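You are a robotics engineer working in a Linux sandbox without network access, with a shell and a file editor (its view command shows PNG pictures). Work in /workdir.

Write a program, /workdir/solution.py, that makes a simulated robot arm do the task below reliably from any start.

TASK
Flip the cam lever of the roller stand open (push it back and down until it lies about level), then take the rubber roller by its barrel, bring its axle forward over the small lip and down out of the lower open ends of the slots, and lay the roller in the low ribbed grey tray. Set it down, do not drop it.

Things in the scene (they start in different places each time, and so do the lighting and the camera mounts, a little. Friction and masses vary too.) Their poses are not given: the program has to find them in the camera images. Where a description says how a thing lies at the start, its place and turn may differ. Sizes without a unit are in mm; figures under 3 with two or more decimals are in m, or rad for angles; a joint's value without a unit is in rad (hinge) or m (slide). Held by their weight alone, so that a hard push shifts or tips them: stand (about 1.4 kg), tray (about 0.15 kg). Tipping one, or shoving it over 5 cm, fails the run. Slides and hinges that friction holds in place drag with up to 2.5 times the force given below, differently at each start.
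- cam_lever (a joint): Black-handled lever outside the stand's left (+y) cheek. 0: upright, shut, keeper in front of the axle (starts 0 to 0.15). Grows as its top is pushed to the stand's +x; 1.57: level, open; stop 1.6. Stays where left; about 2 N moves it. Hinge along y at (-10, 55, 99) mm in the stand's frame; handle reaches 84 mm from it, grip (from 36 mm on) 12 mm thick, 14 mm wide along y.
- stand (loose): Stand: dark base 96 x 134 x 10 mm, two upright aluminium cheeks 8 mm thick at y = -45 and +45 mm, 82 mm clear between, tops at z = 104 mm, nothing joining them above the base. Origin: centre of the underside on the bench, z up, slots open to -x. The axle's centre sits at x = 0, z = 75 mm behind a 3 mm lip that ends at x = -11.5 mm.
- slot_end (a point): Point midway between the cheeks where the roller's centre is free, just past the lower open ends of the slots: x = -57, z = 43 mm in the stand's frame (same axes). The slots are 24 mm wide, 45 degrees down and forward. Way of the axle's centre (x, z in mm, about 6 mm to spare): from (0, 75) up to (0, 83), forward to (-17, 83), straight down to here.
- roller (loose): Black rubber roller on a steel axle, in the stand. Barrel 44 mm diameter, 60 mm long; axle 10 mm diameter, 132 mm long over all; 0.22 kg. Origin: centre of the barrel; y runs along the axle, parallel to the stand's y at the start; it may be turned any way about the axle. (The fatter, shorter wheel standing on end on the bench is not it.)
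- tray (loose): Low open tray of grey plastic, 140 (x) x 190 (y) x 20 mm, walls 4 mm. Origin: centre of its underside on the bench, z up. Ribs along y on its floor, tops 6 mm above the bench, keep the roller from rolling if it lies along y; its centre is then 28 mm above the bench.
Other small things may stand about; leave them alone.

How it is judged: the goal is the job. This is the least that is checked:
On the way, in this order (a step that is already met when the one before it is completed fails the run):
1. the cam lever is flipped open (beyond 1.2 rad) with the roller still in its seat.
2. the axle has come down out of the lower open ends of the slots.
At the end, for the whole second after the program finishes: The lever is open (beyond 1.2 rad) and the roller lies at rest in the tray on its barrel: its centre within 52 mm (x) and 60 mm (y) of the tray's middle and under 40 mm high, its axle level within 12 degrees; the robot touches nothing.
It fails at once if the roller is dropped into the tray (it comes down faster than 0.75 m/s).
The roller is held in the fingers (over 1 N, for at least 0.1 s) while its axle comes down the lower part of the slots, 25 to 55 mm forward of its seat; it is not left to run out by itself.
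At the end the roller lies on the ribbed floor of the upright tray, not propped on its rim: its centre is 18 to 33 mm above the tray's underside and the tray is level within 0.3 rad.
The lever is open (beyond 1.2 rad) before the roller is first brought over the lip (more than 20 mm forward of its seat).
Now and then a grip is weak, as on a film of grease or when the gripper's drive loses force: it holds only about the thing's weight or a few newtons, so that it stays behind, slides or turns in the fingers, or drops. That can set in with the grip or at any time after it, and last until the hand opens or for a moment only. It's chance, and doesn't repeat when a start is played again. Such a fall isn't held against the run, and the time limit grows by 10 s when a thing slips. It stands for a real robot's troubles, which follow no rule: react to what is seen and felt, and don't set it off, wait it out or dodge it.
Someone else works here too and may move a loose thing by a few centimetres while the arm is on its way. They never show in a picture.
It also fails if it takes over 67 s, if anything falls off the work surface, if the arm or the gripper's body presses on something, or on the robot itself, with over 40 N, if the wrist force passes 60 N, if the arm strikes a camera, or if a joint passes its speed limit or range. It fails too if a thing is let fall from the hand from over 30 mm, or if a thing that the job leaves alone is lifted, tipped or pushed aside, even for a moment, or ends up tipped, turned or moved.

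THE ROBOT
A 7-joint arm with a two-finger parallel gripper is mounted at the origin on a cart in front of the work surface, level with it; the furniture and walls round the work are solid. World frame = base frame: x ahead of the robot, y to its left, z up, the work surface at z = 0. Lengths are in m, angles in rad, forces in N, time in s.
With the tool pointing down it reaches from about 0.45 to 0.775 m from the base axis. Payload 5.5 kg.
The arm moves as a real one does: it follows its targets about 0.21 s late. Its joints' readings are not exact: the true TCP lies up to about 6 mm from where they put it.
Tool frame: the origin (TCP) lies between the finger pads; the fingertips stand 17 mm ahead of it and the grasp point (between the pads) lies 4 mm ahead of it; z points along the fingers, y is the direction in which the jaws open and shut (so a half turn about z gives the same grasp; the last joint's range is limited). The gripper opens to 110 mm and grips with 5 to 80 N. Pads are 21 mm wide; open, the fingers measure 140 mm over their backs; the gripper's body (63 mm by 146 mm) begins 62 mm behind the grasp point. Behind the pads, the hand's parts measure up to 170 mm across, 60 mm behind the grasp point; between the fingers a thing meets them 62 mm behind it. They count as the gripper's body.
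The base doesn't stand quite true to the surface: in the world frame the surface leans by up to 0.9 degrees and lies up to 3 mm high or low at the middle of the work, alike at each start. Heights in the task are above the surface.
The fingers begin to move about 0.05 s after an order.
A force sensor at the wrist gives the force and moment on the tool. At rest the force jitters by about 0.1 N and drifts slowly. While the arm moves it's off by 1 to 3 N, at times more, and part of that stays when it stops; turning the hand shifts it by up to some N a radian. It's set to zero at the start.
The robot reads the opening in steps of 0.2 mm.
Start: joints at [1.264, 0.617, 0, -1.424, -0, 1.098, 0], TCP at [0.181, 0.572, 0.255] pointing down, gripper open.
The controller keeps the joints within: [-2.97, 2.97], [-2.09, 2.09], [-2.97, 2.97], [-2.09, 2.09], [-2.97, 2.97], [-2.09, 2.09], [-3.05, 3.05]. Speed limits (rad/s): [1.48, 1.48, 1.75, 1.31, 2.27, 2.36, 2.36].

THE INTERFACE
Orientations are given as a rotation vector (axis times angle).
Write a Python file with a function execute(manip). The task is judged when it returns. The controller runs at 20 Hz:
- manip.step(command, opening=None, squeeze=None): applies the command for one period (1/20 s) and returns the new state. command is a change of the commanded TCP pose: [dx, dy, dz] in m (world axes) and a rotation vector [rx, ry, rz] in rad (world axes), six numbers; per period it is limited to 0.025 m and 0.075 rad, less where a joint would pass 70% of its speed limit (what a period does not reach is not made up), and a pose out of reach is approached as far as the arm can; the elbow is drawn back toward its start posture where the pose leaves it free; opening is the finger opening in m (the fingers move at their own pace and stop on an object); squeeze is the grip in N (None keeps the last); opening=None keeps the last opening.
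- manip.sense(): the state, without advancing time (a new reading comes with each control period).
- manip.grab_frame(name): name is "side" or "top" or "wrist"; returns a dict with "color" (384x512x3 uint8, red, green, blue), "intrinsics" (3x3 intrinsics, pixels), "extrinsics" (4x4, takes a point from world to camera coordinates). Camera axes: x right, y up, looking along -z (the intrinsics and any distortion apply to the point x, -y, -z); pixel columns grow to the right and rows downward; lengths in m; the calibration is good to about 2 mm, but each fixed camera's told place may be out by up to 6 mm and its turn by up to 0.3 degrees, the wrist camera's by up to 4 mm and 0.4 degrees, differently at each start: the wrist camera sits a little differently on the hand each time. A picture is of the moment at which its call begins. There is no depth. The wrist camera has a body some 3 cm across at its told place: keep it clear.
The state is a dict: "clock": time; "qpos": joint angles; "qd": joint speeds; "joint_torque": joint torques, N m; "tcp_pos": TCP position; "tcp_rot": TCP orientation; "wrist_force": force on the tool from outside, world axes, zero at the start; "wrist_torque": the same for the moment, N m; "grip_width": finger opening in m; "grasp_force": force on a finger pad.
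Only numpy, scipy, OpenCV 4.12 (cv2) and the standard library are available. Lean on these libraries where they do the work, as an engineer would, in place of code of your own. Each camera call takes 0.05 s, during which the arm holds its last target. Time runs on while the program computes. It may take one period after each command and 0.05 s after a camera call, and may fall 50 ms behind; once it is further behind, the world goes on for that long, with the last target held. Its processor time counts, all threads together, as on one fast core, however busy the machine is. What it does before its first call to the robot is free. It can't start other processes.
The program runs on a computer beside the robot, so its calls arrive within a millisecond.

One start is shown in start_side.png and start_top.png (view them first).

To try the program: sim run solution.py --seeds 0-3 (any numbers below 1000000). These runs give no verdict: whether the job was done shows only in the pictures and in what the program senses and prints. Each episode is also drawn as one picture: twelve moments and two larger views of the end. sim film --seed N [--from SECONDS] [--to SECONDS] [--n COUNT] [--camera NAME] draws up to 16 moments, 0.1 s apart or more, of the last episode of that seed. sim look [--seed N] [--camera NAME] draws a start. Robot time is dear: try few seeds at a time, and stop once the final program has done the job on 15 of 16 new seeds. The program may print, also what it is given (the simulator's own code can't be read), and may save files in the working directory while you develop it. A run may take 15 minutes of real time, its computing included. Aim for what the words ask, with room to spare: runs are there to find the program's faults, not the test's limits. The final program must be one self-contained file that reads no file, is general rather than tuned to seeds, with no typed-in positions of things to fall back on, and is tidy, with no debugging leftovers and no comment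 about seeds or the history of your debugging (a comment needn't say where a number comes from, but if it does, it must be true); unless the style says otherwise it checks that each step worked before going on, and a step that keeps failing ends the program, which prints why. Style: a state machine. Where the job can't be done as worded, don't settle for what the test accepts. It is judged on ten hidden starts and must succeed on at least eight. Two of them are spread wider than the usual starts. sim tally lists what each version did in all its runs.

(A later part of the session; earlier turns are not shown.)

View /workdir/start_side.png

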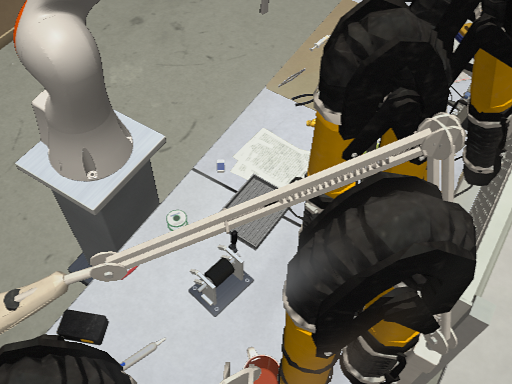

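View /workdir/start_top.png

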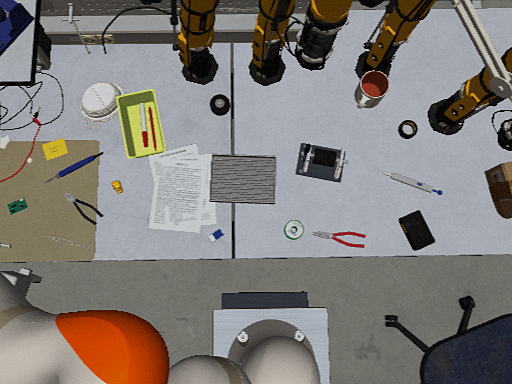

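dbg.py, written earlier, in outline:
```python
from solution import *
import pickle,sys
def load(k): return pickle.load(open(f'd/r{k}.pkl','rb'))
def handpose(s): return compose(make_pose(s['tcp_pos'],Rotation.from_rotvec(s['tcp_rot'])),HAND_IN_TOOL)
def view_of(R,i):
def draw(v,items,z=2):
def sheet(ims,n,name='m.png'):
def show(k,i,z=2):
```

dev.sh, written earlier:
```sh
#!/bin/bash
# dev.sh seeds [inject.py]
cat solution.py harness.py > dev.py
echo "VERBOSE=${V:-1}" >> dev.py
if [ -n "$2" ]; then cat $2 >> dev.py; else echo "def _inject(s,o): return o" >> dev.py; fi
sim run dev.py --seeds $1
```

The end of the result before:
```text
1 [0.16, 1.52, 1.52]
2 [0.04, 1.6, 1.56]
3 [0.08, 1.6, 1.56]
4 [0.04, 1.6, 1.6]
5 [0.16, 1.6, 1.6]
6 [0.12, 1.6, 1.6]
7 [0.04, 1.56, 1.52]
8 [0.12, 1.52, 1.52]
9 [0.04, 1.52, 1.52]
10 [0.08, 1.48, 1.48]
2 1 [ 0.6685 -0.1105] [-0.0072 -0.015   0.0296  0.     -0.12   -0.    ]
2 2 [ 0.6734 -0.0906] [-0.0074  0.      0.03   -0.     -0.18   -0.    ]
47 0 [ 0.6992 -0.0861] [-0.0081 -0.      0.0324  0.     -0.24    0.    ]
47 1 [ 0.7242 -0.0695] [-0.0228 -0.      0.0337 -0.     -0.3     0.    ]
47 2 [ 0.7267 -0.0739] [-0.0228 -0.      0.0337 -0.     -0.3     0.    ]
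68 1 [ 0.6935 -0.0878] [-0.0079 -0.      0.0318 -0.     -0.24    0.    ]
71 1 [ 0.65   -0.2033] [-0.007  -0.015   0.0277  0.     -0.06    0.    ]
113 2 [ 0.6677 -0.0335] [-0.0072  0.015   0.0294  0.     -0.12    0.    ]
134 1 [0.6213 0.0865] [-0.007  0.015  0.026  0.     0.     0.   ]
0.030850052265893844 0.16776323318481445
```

```bash
cd /workdir; ./dev.sh 134 | grep -v "fit_between\|lever 0" | cut -c1-190; V=0 ./dev.sh 3-8 | cut -c1-200
```

```text
seed 134: ran (32.05 s, 1.1 s of it while the program computed)
  peaks (forces smoothed over 0.04 s; joint_speed as a share of its limit): {'wrist_N': 5.85, 'joint_speed': 0.39}; upsets: ['tray was moved 31 mm at 8.0 s']
  printed:
      0.0 s  survey
      0.0 s  view_stand
               . find_stand f2 [ 0.5042 -0.0284 -0.0004 -0.0026 -0.0181  0.1887] [0.86] F [ 0.4  0.5 -0.2] w 110.1 g 0
      3.9 s  flip_lever
               . find_stand f3 [ 0.5049 -0.0301 -0.0028 -0.0017  0.0009  0.1903] [0.85] F [0.4 0.1 0.1] w 110.1 g 0
      8.6 s  view_stand
               . find_stand f4 [ 0.5041 -0.0287 -0.0006 -0.0039 -0.0186  0.1889] [0.86] F [ 0.2  0.4 -0. ] w 110.1 g 0
               . lever 1.52
     10.6 s  grasp_in_seat
               . find_stand f5 [ 0.5044 -0.029  -0.0002 -0.0053 -0.0226  0.1892] [0.91] F [0.4 0.4 0.1] w 70.0 g 0
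               . lever 1.52
     14.3 s  lift_from_seat
     15.2 s  descend_slots
     17.9 s  leave_slots
               . measure_hold f8 (0.5, [-0.0, 0.6, 1.4, -15.1, 0.0, -0.0]) [0.63, 0.61, 0.61] F [ 0.6  0.1 -2.1] w 43.4 g 40
     18.8 s  carry
     23.4 s  lay_in_tray
               . measure_hold f9 (0.3, [-0.0, 0.6, 1.2, -13.4, 0.0, -0.0]) [0.91] F [ 0.2 -0.1 -2.2] w 43.4 g 40
               . find_tray f9 [0.6261 0.0682 0.0014 0.     0.     0.0758] [1.0, 0.99, 0.98] F [ 0.2 -0.1 -2.2] w 43.4 g 40
               . laying_pose f9 [ 0.021  -0.0005  0.0268  0.0134  0.06    0.    ] [] F [ 0.2 -0.1 -2.2] w 43.4 g 40
               . measure_hold f10 (0.0, [-0.1, 0.7, 1.4, -13.0, 0.0, -0.0]) [0.93] F [ 0.2 -0.1 -1.9] w 43.4 g 40
               . find_tray f10 [0.6261 0.0683 0.0013 0.     0.     0.0761] [0.99, 0.99, 0.99] F [ 0.2 -0.1 -1.9] w 43.4 g 40
               . laying_pose f10 [ 0.021  -0.0006  0.0266  0.013   0.06   -0.    ] [] F [ 0.2 -0.1 -1.9] w 43.4 g 40
     27.8 s  let_go
     28.4 s  find_roller
               . loose_roller f11 [ 0.6467  0.0693  0.0272 -0.0012  0.      0.0897] [0.98, 0.97, 0.96] F [ 0.3  0.1 -0. ] w 109.5 g 0
               . find_tray f11 [0.6257 0.072  0.0016 0.     0.     0.076 ] [0.97, 0.97, 0.8] F [ 0.3  0.1 -0. ] w 109.5 g 0
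    Done: the lever is open and the roller lies in the tray.
    cam [-3.4  1.9 -0.8] lever 1.52 final [ 0.0207 -0.0044  0.0256 -0.0012  0.      0.0137]
    rec 11
seed 134 drawn, picture: /workdir/pics/film_15_134.png
1 run
seed 3: ran (31.87 s, 1.02 s of it while the program computed)
  peaks (forces smoothed over 0.04 s; joint_speed as a share of its limit): {'wrist_N': 7.43, 'joint_speed': 0.39}; upsets: ['tray was moved 25 mm at 2.6 s']
  printed:
      0.0 s  survey
      0.0 s  view_stand
      4.2 s  flip_lever
      8.7 s  view_stand
     10.7 s  grasp_in_seat
     14.4 s  lift_from_seat
     15.3 s  descend_slots
     18.0 s  leave_slots
     18.9 s  carry
     23.4 s  lay_in_tray
     27.7 s  let_go
     28.3 s  find_roller
    Done: the lever is open and the roller lies in the tray.
    cam [-0.4  0.1  3.1] lever 1.52 final [-0.0073 -0.0041  0.026  -0.002   0.      0.0331]
    rec 16
seed 4: ran (32.39 s, 1.24 s of it while the program computed)
  peaks (forces smoothed over 0.04 s; joint_speed as a share of its limit): {'wrist_N': 4.27, 'joint_speed': 0.34}
  printed:
      0.0 s  survey
      0.0 s  view_stand
      3.5 s  flip_lever
      7.9 s  view_stand
      9.9 s  grasp_in_seat
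     13.6 s  lift_from_seat
     14.5 s  descend_slots
     17.2 s  leave_slots
     18.1 s  carry
     23.5 s  lay_in_tray
     27.8 s  let_go
     28.4 s  find_roller
    Done: the lever is open and the roller lies in the tray.
    cam [-0.5  0.3 -1.9] lever 1.56 final [-0.0071 -0.0002  0.0266 -0.0039  0.      0.0282]
    rec 15
seed 5: stopped at 8.87 s: the force at the wrist passed 60 N (8.87 s, 0.81 s of it while the program computed)
  peaks (forces smoothed over 0.04 s; joint_speed as a share of its limit): {'wrist_N': 61.67, 'joint_speed': 0.38}
  printed:
      0.0 s  survey
      0.0 s  view_stand
      4.7 s  flip_lever
    cam [ 0.5  2.5 -0.6] lever 1.5 final None
    rec 13
seed 6: stopped at 8.18 s: the force at the wrist passed 60 N (8.18 s, 0.93 s of it while the program computed)
  peaks (forces smoothed over 0.04 s; joint_speed as a share of its limit): {'wrist_N': 67.74, 'joint_speed': 0.37}
  printed:
      0.0 s  survey
      0.0 s  view_stand
      3.9 s  flip_lever
    cam [ 0.7 -0.3  4.2] lever 1.5 final None
    rec 12
seed 7: stopped at 8.15 s: the force at the wrist passed 60 N (8.15 s, 0.74 s of it while the program computed)
  peaks (forces smoothed over 0.04 s; joint_speed as a share of its limit): {'wrist_N': 66.12, 'joint_speed': 0.38}
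  printed:
      0.0 s  survey
      0.0 s  view_stand
      3.9 s  flip_lever
    cam [-1.6 -0.5  2.3] lever 1.5 final None
    rec 14
seed 8: ran (32.51 s, 1.16 s of it while the program computed)
  peaks (forces smoothed over 0.04 s; joint_speed as a share of its limit): {'wrist_N': 4.95, 'joint_speed': 0.39}; upsets: ['tray was moved 16 mm at 22.7 s']
  printed:
      0.0 s  survey
      0.0 s  view_stand
      3.1 s  flip_lever
      7.9 s  view_stand
      9.9 s  grasp_in_seat
     13.6 s  lift_from_seat
     14.4 s  descend_slots
     17.1 s  leave_slots
     18.0 s  carry
     24.1 s  lay_in_tray
     28.3 s  let_go
     28.9 s  find_roller
    Done: the lever is open and the roller lies in the tray.
    cam [-1.9 -1.2  2. ] lever 1.52 final [-0.0073 -0.0002  0.026  -0.003   0.      0.0274]
    rec 17
seed 3 drawn, picture: /workdir/pics/film_21_3.png
seed 4 drawn, picture: /workdir/pics/film_21_4.png
seed 5 drawn, picture: /workdir/pics/film_21_5.png
seed 6 drawn, picture: /workdir/pics/film_21_6.png
seed 7 drawn, picture: /workdir/pics/film_21_7.png
seed 8 drawn, picture: /workdir/pics/film_21_8.png
6 run
```

```bash
cd /workdir; python3 -c "
from dbg import *
for k in (12,13,14,15,16,17,11):
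    R=load(k);S=R['steps'];print(k,[max([f[2] for f in R['fits'] if f[0]==i],key=lambda r:r[1]*r[2])[:2] for i in (2,3)])
    if k<15: steps(k,S[-1][0]['clock']-.6,99)
    st=max([f[2] for f in R['fits'] if f[0]==2],key=lambda r:r[1]*r[2])[0];print(' end',lever_push_pose(st,1.5)[:3]*1e3)
"; python3 dbg.py 12:2 13:2 14:2 15:2
```

View /workdir/m.png

```text
12 [(array([ 0.5587,  0.0468, -0.0007, -0.0067, -0.0139, -0.092 ]), np.float64(0.7890909090909091)), (array([ 0.5602,  0.0443, -0.0053, -0.0044, -0.0028, -0.0923]), np.float64(0.832258064516129))]
7.58 [530.  108.7 158.2] [ 1.4 -0.1 -2. ] [-3.4 -0.6  3.2] [ 0.01  0.36 -0.01] 109.9 1.4
7.63 [531.5 108.5 156.3] [ 1.4 -0.1 -2. ] [-2.7  0.2  2.4] [ 0.02  0.38 -0.02] 109.9 1.4
7.68 [533.  108.4 154.3] [ 1.3 -0.1 -2.1] [-2.6  0.6  2.9] [ 0.01  0.37 -0.01] 109.9 1.4
7.73 [534.5 108.3 152.4] [ 1.3 -0.1 -2.1] [-2.8 -0.1  3.4] [ 0.01  0.36 -0.02] 109.9 1.4
7.78 [535.9 108.1 150.3] [ 1.2 -0.1 -2.2] [-3.5  0.4  3.1] [ 0.    0.37 -0.01] 109.9 1.5
7.83 [537.2 108.  148.3] [ 1.2 -0.1 -2.2] [-2.9  0.2  3.1] [ 0.    0.36 -0.03] 109.9 1.4
7.88 [538.6 107.9 146.2] [ 1.  -0.1 -2.3] [-3.2  0.2  3.9] [-0.    0.37 -0.02] 109.9 1.5
7.93 [539.8 107.7 144. ] [ 1.  -0.1 -2.3] [-3.   0.1  3.4] [ 0.01  0.37 -0.02] 109.9 1.5
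7.98 [541.  107.6 141.9] [ 0.9 -0.1 -2.3] [-3.3 -0.1  3.1] [ 0.    0.36 -0.03] 109.9 1.5
8.03 [542.1 107.5 139.7] [ 0.8 -0.1 -2.4] [-3.1 -0.2  2.8] [-0.01  0.36 -0.02] 109.9 1.5
8.08 [543.1 107.4 137.5] [ 0.8 -0.1 -2.4] [-3.6 -0.5  4.3] [-0.02  0.28 -0.02] 109.9 2.1
8.13 [544.3 107.3 135.3] [ 0.5 -0.1 -2. ] [-11.4  -0.9  45.8] [-0.61 -1.59 -0.2 ] 109.9 24.1
 end [548.0599 106.767  122.3422]
13 [(array([ 0.5972, -0.2319, -0.0008, -0.0055, -0.0172, -0.1554]), np.float64(0.8602941176470589)), (array([ 0.5981, -0.2345, -0.0046, -0.002 , -0.0008, -0.1535]), np.float64(0.8591549295774648))]
8.26 [ 572.2 -168.5  158.2] [ 1.4 -0.2 -2. ] [-1.8  1.   2.4] [ 0.01  0.32 -0.02] 109.9 1.3
8.31 [ 573.7 -168.7  156.3] [ 1.4 -0.2 -2. ] [-2.2  0.6  2.5] [ 0.01  0.32 -0.02] 109.9 1.3
8.36 [ 575.1 -169.   154.3] [ 1.3 -0.2 -2.1] [-1.8  0.5  2.7] [-0.    0.31 -0.03] 109.9 1.3
8.41 [ 576.6 -169.2  152.3] [ 1.3 -0.2 -2.1] [-2.2  0.5  1.6] [ 0.01  0.3  -0.03] 109.9 1.3
8.46 [ 578.  -169.4  150.3] [ 1.1 -0.2 -2.2] [-2.   0.6  2.2] [ 0.01  0.32 -0.02] 109.9 1.3
8.51 [ 579.4 -169.7  148.3] [ 1.1 -0.2 -2.2] [-2.5  0.3  2.3] [-0.01  0.29 -0.03] 109.9 1.2
8.56 [ 580.6 -169.9  146.2] [ 1.  -0.2 -2.2] [-1.6  1.3  2. ] [ 0.    0.31 -0.03] 109.9 1.2
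8.61 [ 581.9 -170.1  144.1] [ 0.9 -0.2 -2.3] [-2.2  1.   2.8] [-0.    0.31 -0.03] 109.9 1.2
8.66 [ 583.  -170.3  141.9] [ 0.9 -0.2 -2.3] [-2.   0.3  2.3] [ 0.01  0.3  -0.03] 109.9 1.2
8.71 [ 584.1 -170.5  139.7] [ 0.7 -0.1 -2.3] [-1.3 -0.4  2.4] [-0.01  0.29 -0.04] 109.9 1.2
8.76 [ 585.2 -170.6  137.5] [ 0.7 -0.1 -2.3] [-1.5  0.1  2.9] [ 0.01  0.3  -0.03] 109.9 1.2
8.81 [ 586.3 -170.9  135.5] [ 0.5 -0.1 -2. ] [-11.1   2.   43.3] [-0.39 -1.04 -0.16] 109.9 23.4
8.86 [ 588.2 -171.4  134.6] [-2.8  0.4  9. ] [-16.5   3.3  77. ] [-0.39 -2.29 -0.18] 109.9 39.5
 end [ 590.0272 -171.4489  122.4649]
14 [(array([ 0.5213, -0.0271, -0.0002, -0.0083, -0.0166, -0.1954]), np.float64(0.8198529411764706)), (array([ 0.5224, -0.029 , -0.0051, -0.0016, -0.0036, -0.1943]), np.float64(0.8709677419354839))]
7.59 [500.3  37.5 156.8] [ 1.4 -0.3 -2. ] [-2.2  0.8  2.8] [ 0.03  0.3  -0.02] 109.9 1.2
7.64 [501.8  37.1 154.9] [ 1.3 -0.3 -2.1] [-1.8  0.6  2. ] [ 0.03  0.31 -0.03] 109.9 1.2
7.69 [503.3  36.8 152.9] [ 1.3 -0.3 -2.1] [-2.2  1.5  2. ] [ 0.02  0.31 -0.03] 109.9 1.2
7.74 [504.6  36.6 150.9] [ 1.1 -0.2 -2.2] [-2.   0.7  1.9] [ 0.04  0.31 -0.03] 109.9 1.2
7.79 [506.   36.3 148.8] [ 1.1 -0.2 -2.2] [-2.   0.5  2.3] [ 0.03  0.31 -0.03] 109.9 1.2
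7.84 [507.3  36.  146.7] [ 1.  -0.2 -2.2] [-1.9  0.2  1.7] [ 0.03  0.31 -0.02] 109.9 1.2
7.89 [508.5  35.7 144.6] [ 0.9 -0.2 -2.3] [-2.3  0.8  2.4] [ 0.02  0.31 -0.03] 109.9 1.2
7.94 [509.7  35.5 142.5] [ 0.9 -0.2 -2.3] [-2.4  0.6  2.1] [ 0.02  0.3  -0.03] 109.9 1.2
7.99 [510.8  35.2 140.3] [ 0.7 -0.2 -2.4] [-2.6  0.1  3.4] [ 0.02  0.3  -0.03] 109.9 1.2
8.04 [511.7  35.  138. ] [ 0.7 -0.2 -2.4] [-2.3  0.5  2.6] [ 0.02  0.28 -0.03] 109.9 1.2
8.09 [512.7  34.8 135.8] [ 0.5 -0.1 -2. ] [-8.3  1.  23.3] [-0.39 -0.88 -0.06] 109.9 14.2
8.14 [514.6  34.7 134.5] [-3.   0.7  8.9] [-22.5   4.8  90.9] [-0.87 -2.03 -0.25] 109.9 46.8
 end [516.6429  33.8987 122.8797]
15 [(array([ 0.5818,  0.1545, -0.0013, -0.0075, -0.0148, -0.2975]), np.float64(0.7555555555555555)), (array([ 0.5823,  0.1527, -0.0041, -0.0049, -0.0075, -0.2968]), np.float64(0.8834355828220859))]
 end [583.5285 215.5009 121.7364]
16 [(array([ 0.5046, -0.0966, -0.0003, -0.0058, -0.0157,  0.0526]), np.float64(0.8339350180505415)), (array([ 0.5054, -0.0984, -0.0037, -0.0037, -0.0002,  0.0531]), np.float64(0.8758620689655172))]
 end [485.2566 -38.8814 122.8564]
17 [(array([ 0.4861,  0.2612, -0.0007, -0.0062, -0.0182,  0.1979]), np.float64(0.8029197080291971)), (array([ 0.4879,  0.26  , -0.0048,  0.0028, -0.005 ,  0.1988]), np.float64(0.8766233766233766))]
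 end [458.2882 315.4647 122.5705]
11 [(array([ 0.5042, -0.0284, -0.0004, -0.0026, -0.0181,  0.1887]), np.float64(0.8628158844765343)), (array([ 0.5049, -0.0301, -0.0028, -0.0017,  0.0009,  0.1903]), np.float64(0.85))]
29.94 [630.8  69.2 177.4] [0. 0. 0.] [-0.  -0.2  0.8] [-0.01  0.06  0.  ] 57.9 0.0
29.99 [630.6  69.2 178.3] [0. 0. 0.] [0.2 0.2 0.4] [-0.01  0.05 -0.  ] 57.9 0.0
30.04 [630.4  69.2 178.9] [0. 0. 0.] [ 0.2 -0.   0.2] [-0.02  0.05 -0.01] 57.9 0.0
30.09 [630.3  69.2 179.2] [0. 0. 0.] [-0.  -0.  -0.3] [-0.02  0.06  0.  ] 57.9 0.0
30.14 [630.3  69.3 179.5] [0. 0. 0.] [ 0.1  0.  -0.2] [-0.01  0.05 -0.  ] 57.9 0.0
30.19 [630.3  69.2 179.6] [0. 0. 0.] [-0.1 -0.1 -0.2] [-0.01  0.05 -0.01] 57.9 0.0
30.24 [630.2  69.2 179.7] [0. 0. 0.] [ 0.2 -0.  -0.2] [-0.01  0.05 -0.  ] 57.9 0.0
30.29 [630.2  69.2 179.7] [0. 0. 0.] [ 0.2  0.1 -0. ] [-0.01  0.06  0.01] 67.0 0.0
30.34 [630.2  69.2 179.8] [0. 0. 0.] [ 0.2  0.1 -0.1] [-0.01  0.05  0.01] 84.0 0.0
30.39 [630.2  69.2 179.8] [0. 0. 0.] [ 0.3  0.2 -0. ] [ 0.    0.04 -0.  ] 100.3 0.0
30.44 [630.2  69.1 179.8] [0. 0. 0.] [0.2 0.1 0.1] [-0.01  0.05 -0.  ] 106.6 0.0
30.49 [630.2  69.1 179.8] [0. 0. 0.] [0.2 0.1 0.1] [-0.01  0.05 -0.  ] 108.9 0.0
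30.54 [630.2  69.2 179.8] [0. 0. 0.] [ 0.3  0.1 -0. ] [-0.01  0.05 -0.  ] 109.5 0.0
 end [476.9767  25.7434 123.1149]
```

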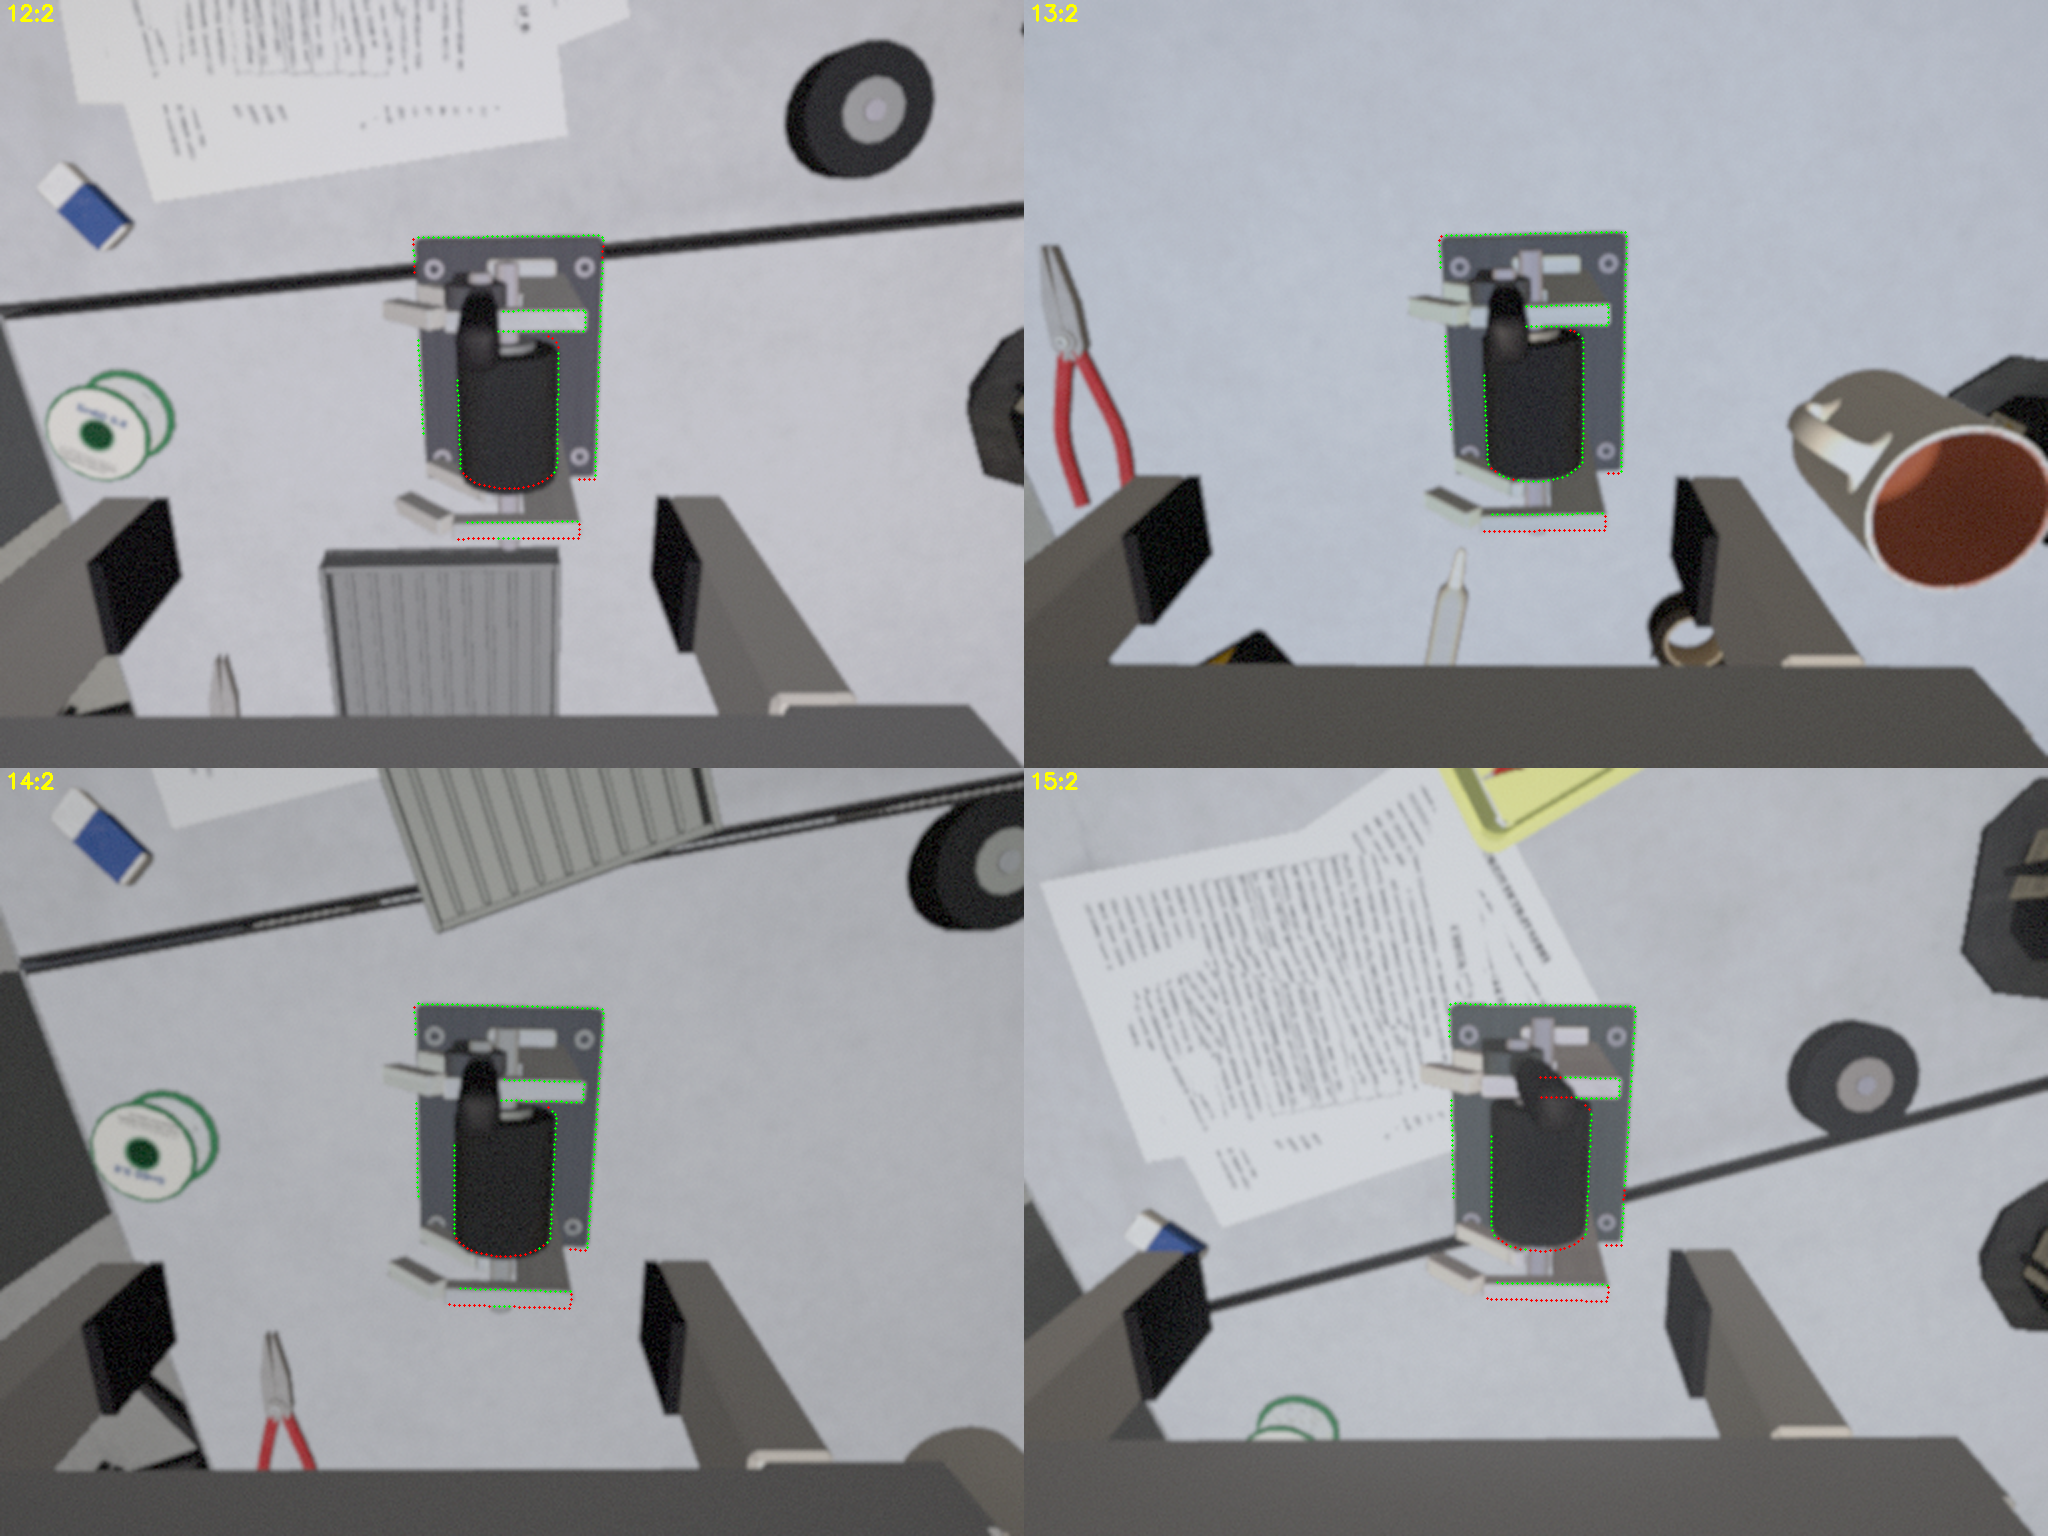

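```bash
cd /workdir; sim film --seed 7 --from 5 --to 8.1 --n 12 --camera wrist; python3 -c "
from dbg import *
steps(14,5.2,7.6)" | awk 'NR%2'
```

View /workdir/pics/film_21_5.png

```text
picture: /workdir/pics/part_1_7.png
5.24 [430.9  51.4 188. ] [0. 0. 0.] [ 0.1  0.  -0.8] [ 0.  0. -0.] 110.1 0.0
5.34 [430.8  51.4 184.3] [0. 0. 0.] [-0.  -0.6 -0.9] [ 0.    0.   -0.01] 110.1 0.0
5.44 [430.7  51.4 182.8] [0. 0. 0.] [-0.   0.2 -0.2] [-0. -0. -0.] 110.1 0.0
5.54 [430.7  51.4 182.3] [0. 0. 0.] [-0.2  0.2 -0.1] [ 0.   -0.01  0.  ] 110.1 0.0
5.69 [430.7  51.4 182. ] [ 0.4 -0.1  0.1] [-0.  0. -0.] [ 0.   -0.01 -0.  ] 110.1 0.0
5.79 [430.9  51.4 182. ] [ 1.2 -0.2  0.3] [-0.4  0.2 -0. ] [0.01 0.01 0.  ] 110.1 0.0
5.89 [431.9  51.2 182.3] [ 2.  -0.4  0.5] [-0.5  0.3  0. ] [0.   0.01 0.  ] 110.1 0.0
5.99 [434.1  50.8 182.8] [ 2.4 -0.5  0.4] [-0.7 -0.2 -0. ] [0.   0.03 0.  ] 110.1 0.0
6.09 [437.6  50.1 183.6] [ 2.4 -0.5  0. ] [-0.5 -0.1 -0.2] [ 0.01  0.   -0.  ] 110.1 0.0
6.19 [441.9  49.2 184.3] [ 2.4 -0.5 -0.1] [-0.3  0.2 -0. ] [ 0.   -0.   -0.02] 110.1 0.0
6.29 [446.5  48.4 184.6] [ 2.4 -0.5 -0.3] [-1.1  0.2  0.9] [-0.01 -0.    0.  ] 110.1 0.0
6.39 [451.1  47.5 184.5] [ 2.4 -0.5 -0.5] [-2.9  1.5  2.6] [0.23 0.39 0.03] 109.9 1.5
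6.49 [455.9  46.5 183.9] [ 2.3 -0.5 -0.7] [-2.4  1.7  2.9] [0.15 0.31 0.02] 109.9 1.2
6.59 [460.6  45.6 183. ] [ 2.3 -0.5 -0.8] [-2.2  1.   2.4] [0.12 0.3  0.01] 109.9 1.2
6.69 [465.3  44.7 181.8] [ 2.2 -0.5 -0.9] [-2.2  0.9  2.1] [0.11 0.29 0.01] 109.9 1.2
6.79 [469.9  43.7 180.2] [ 2.2 -0.4 -1.1] [-2.6  0.1  2.5] [ 0.09  0.29 -0.01] 109.9 1.2
6.89 [474.3  42.8 178.3] [ 2.  -0.4 -1.3] [-2.2  0.7  2. ] [ 0.08  0.3  -0.01] 109.9 1.2
6.99 [478.7  41.9 176.1] [ 1.9 -0.4 -1.5] [-2.6  0.2  2.8] [ 0.06  0.3  -0.01] 109.9 1.2
7.09 [482.8  41.1 173.6] [ 1.9 -0.4 -1.6] [-2.9  0.5  2.2] [ 0.06  0.3  -0.02] 109.9 1.2
7.19 [486.7  40.3 170.7] [ 1.8 -0.4 -1.7] [-2.4  0.5  2.6] [ 0.05  0.3  -0.02] 109.9 1.2
7.29 [490.5  39.5 167.7] [ 1.6 -0.3 -1.8] [-1.8  0.3  3. ] [ 0.04  0.31 -0.02] 109.9 1.2
7.39 [494.   38.8 164.3] [ 1.5 -0.3 -2. ] [-2.5  0.6  1.8] [ 0.04  0.3  -0.02] 109.9 1.2
7.49 [497.3  38.1 160.7] [ 1.4 -0.3 -2. ] [-2.2  0.7  2.1] [ 0.03  0.31 -0.03] 109.9 1.2
7.59 [500.3  37.5 156.8] [ 1.4 -0.3 -2. ] [-2.2  0.8  2.8] [ 0.03  0.3  -0.02] 109.9 1.2
```

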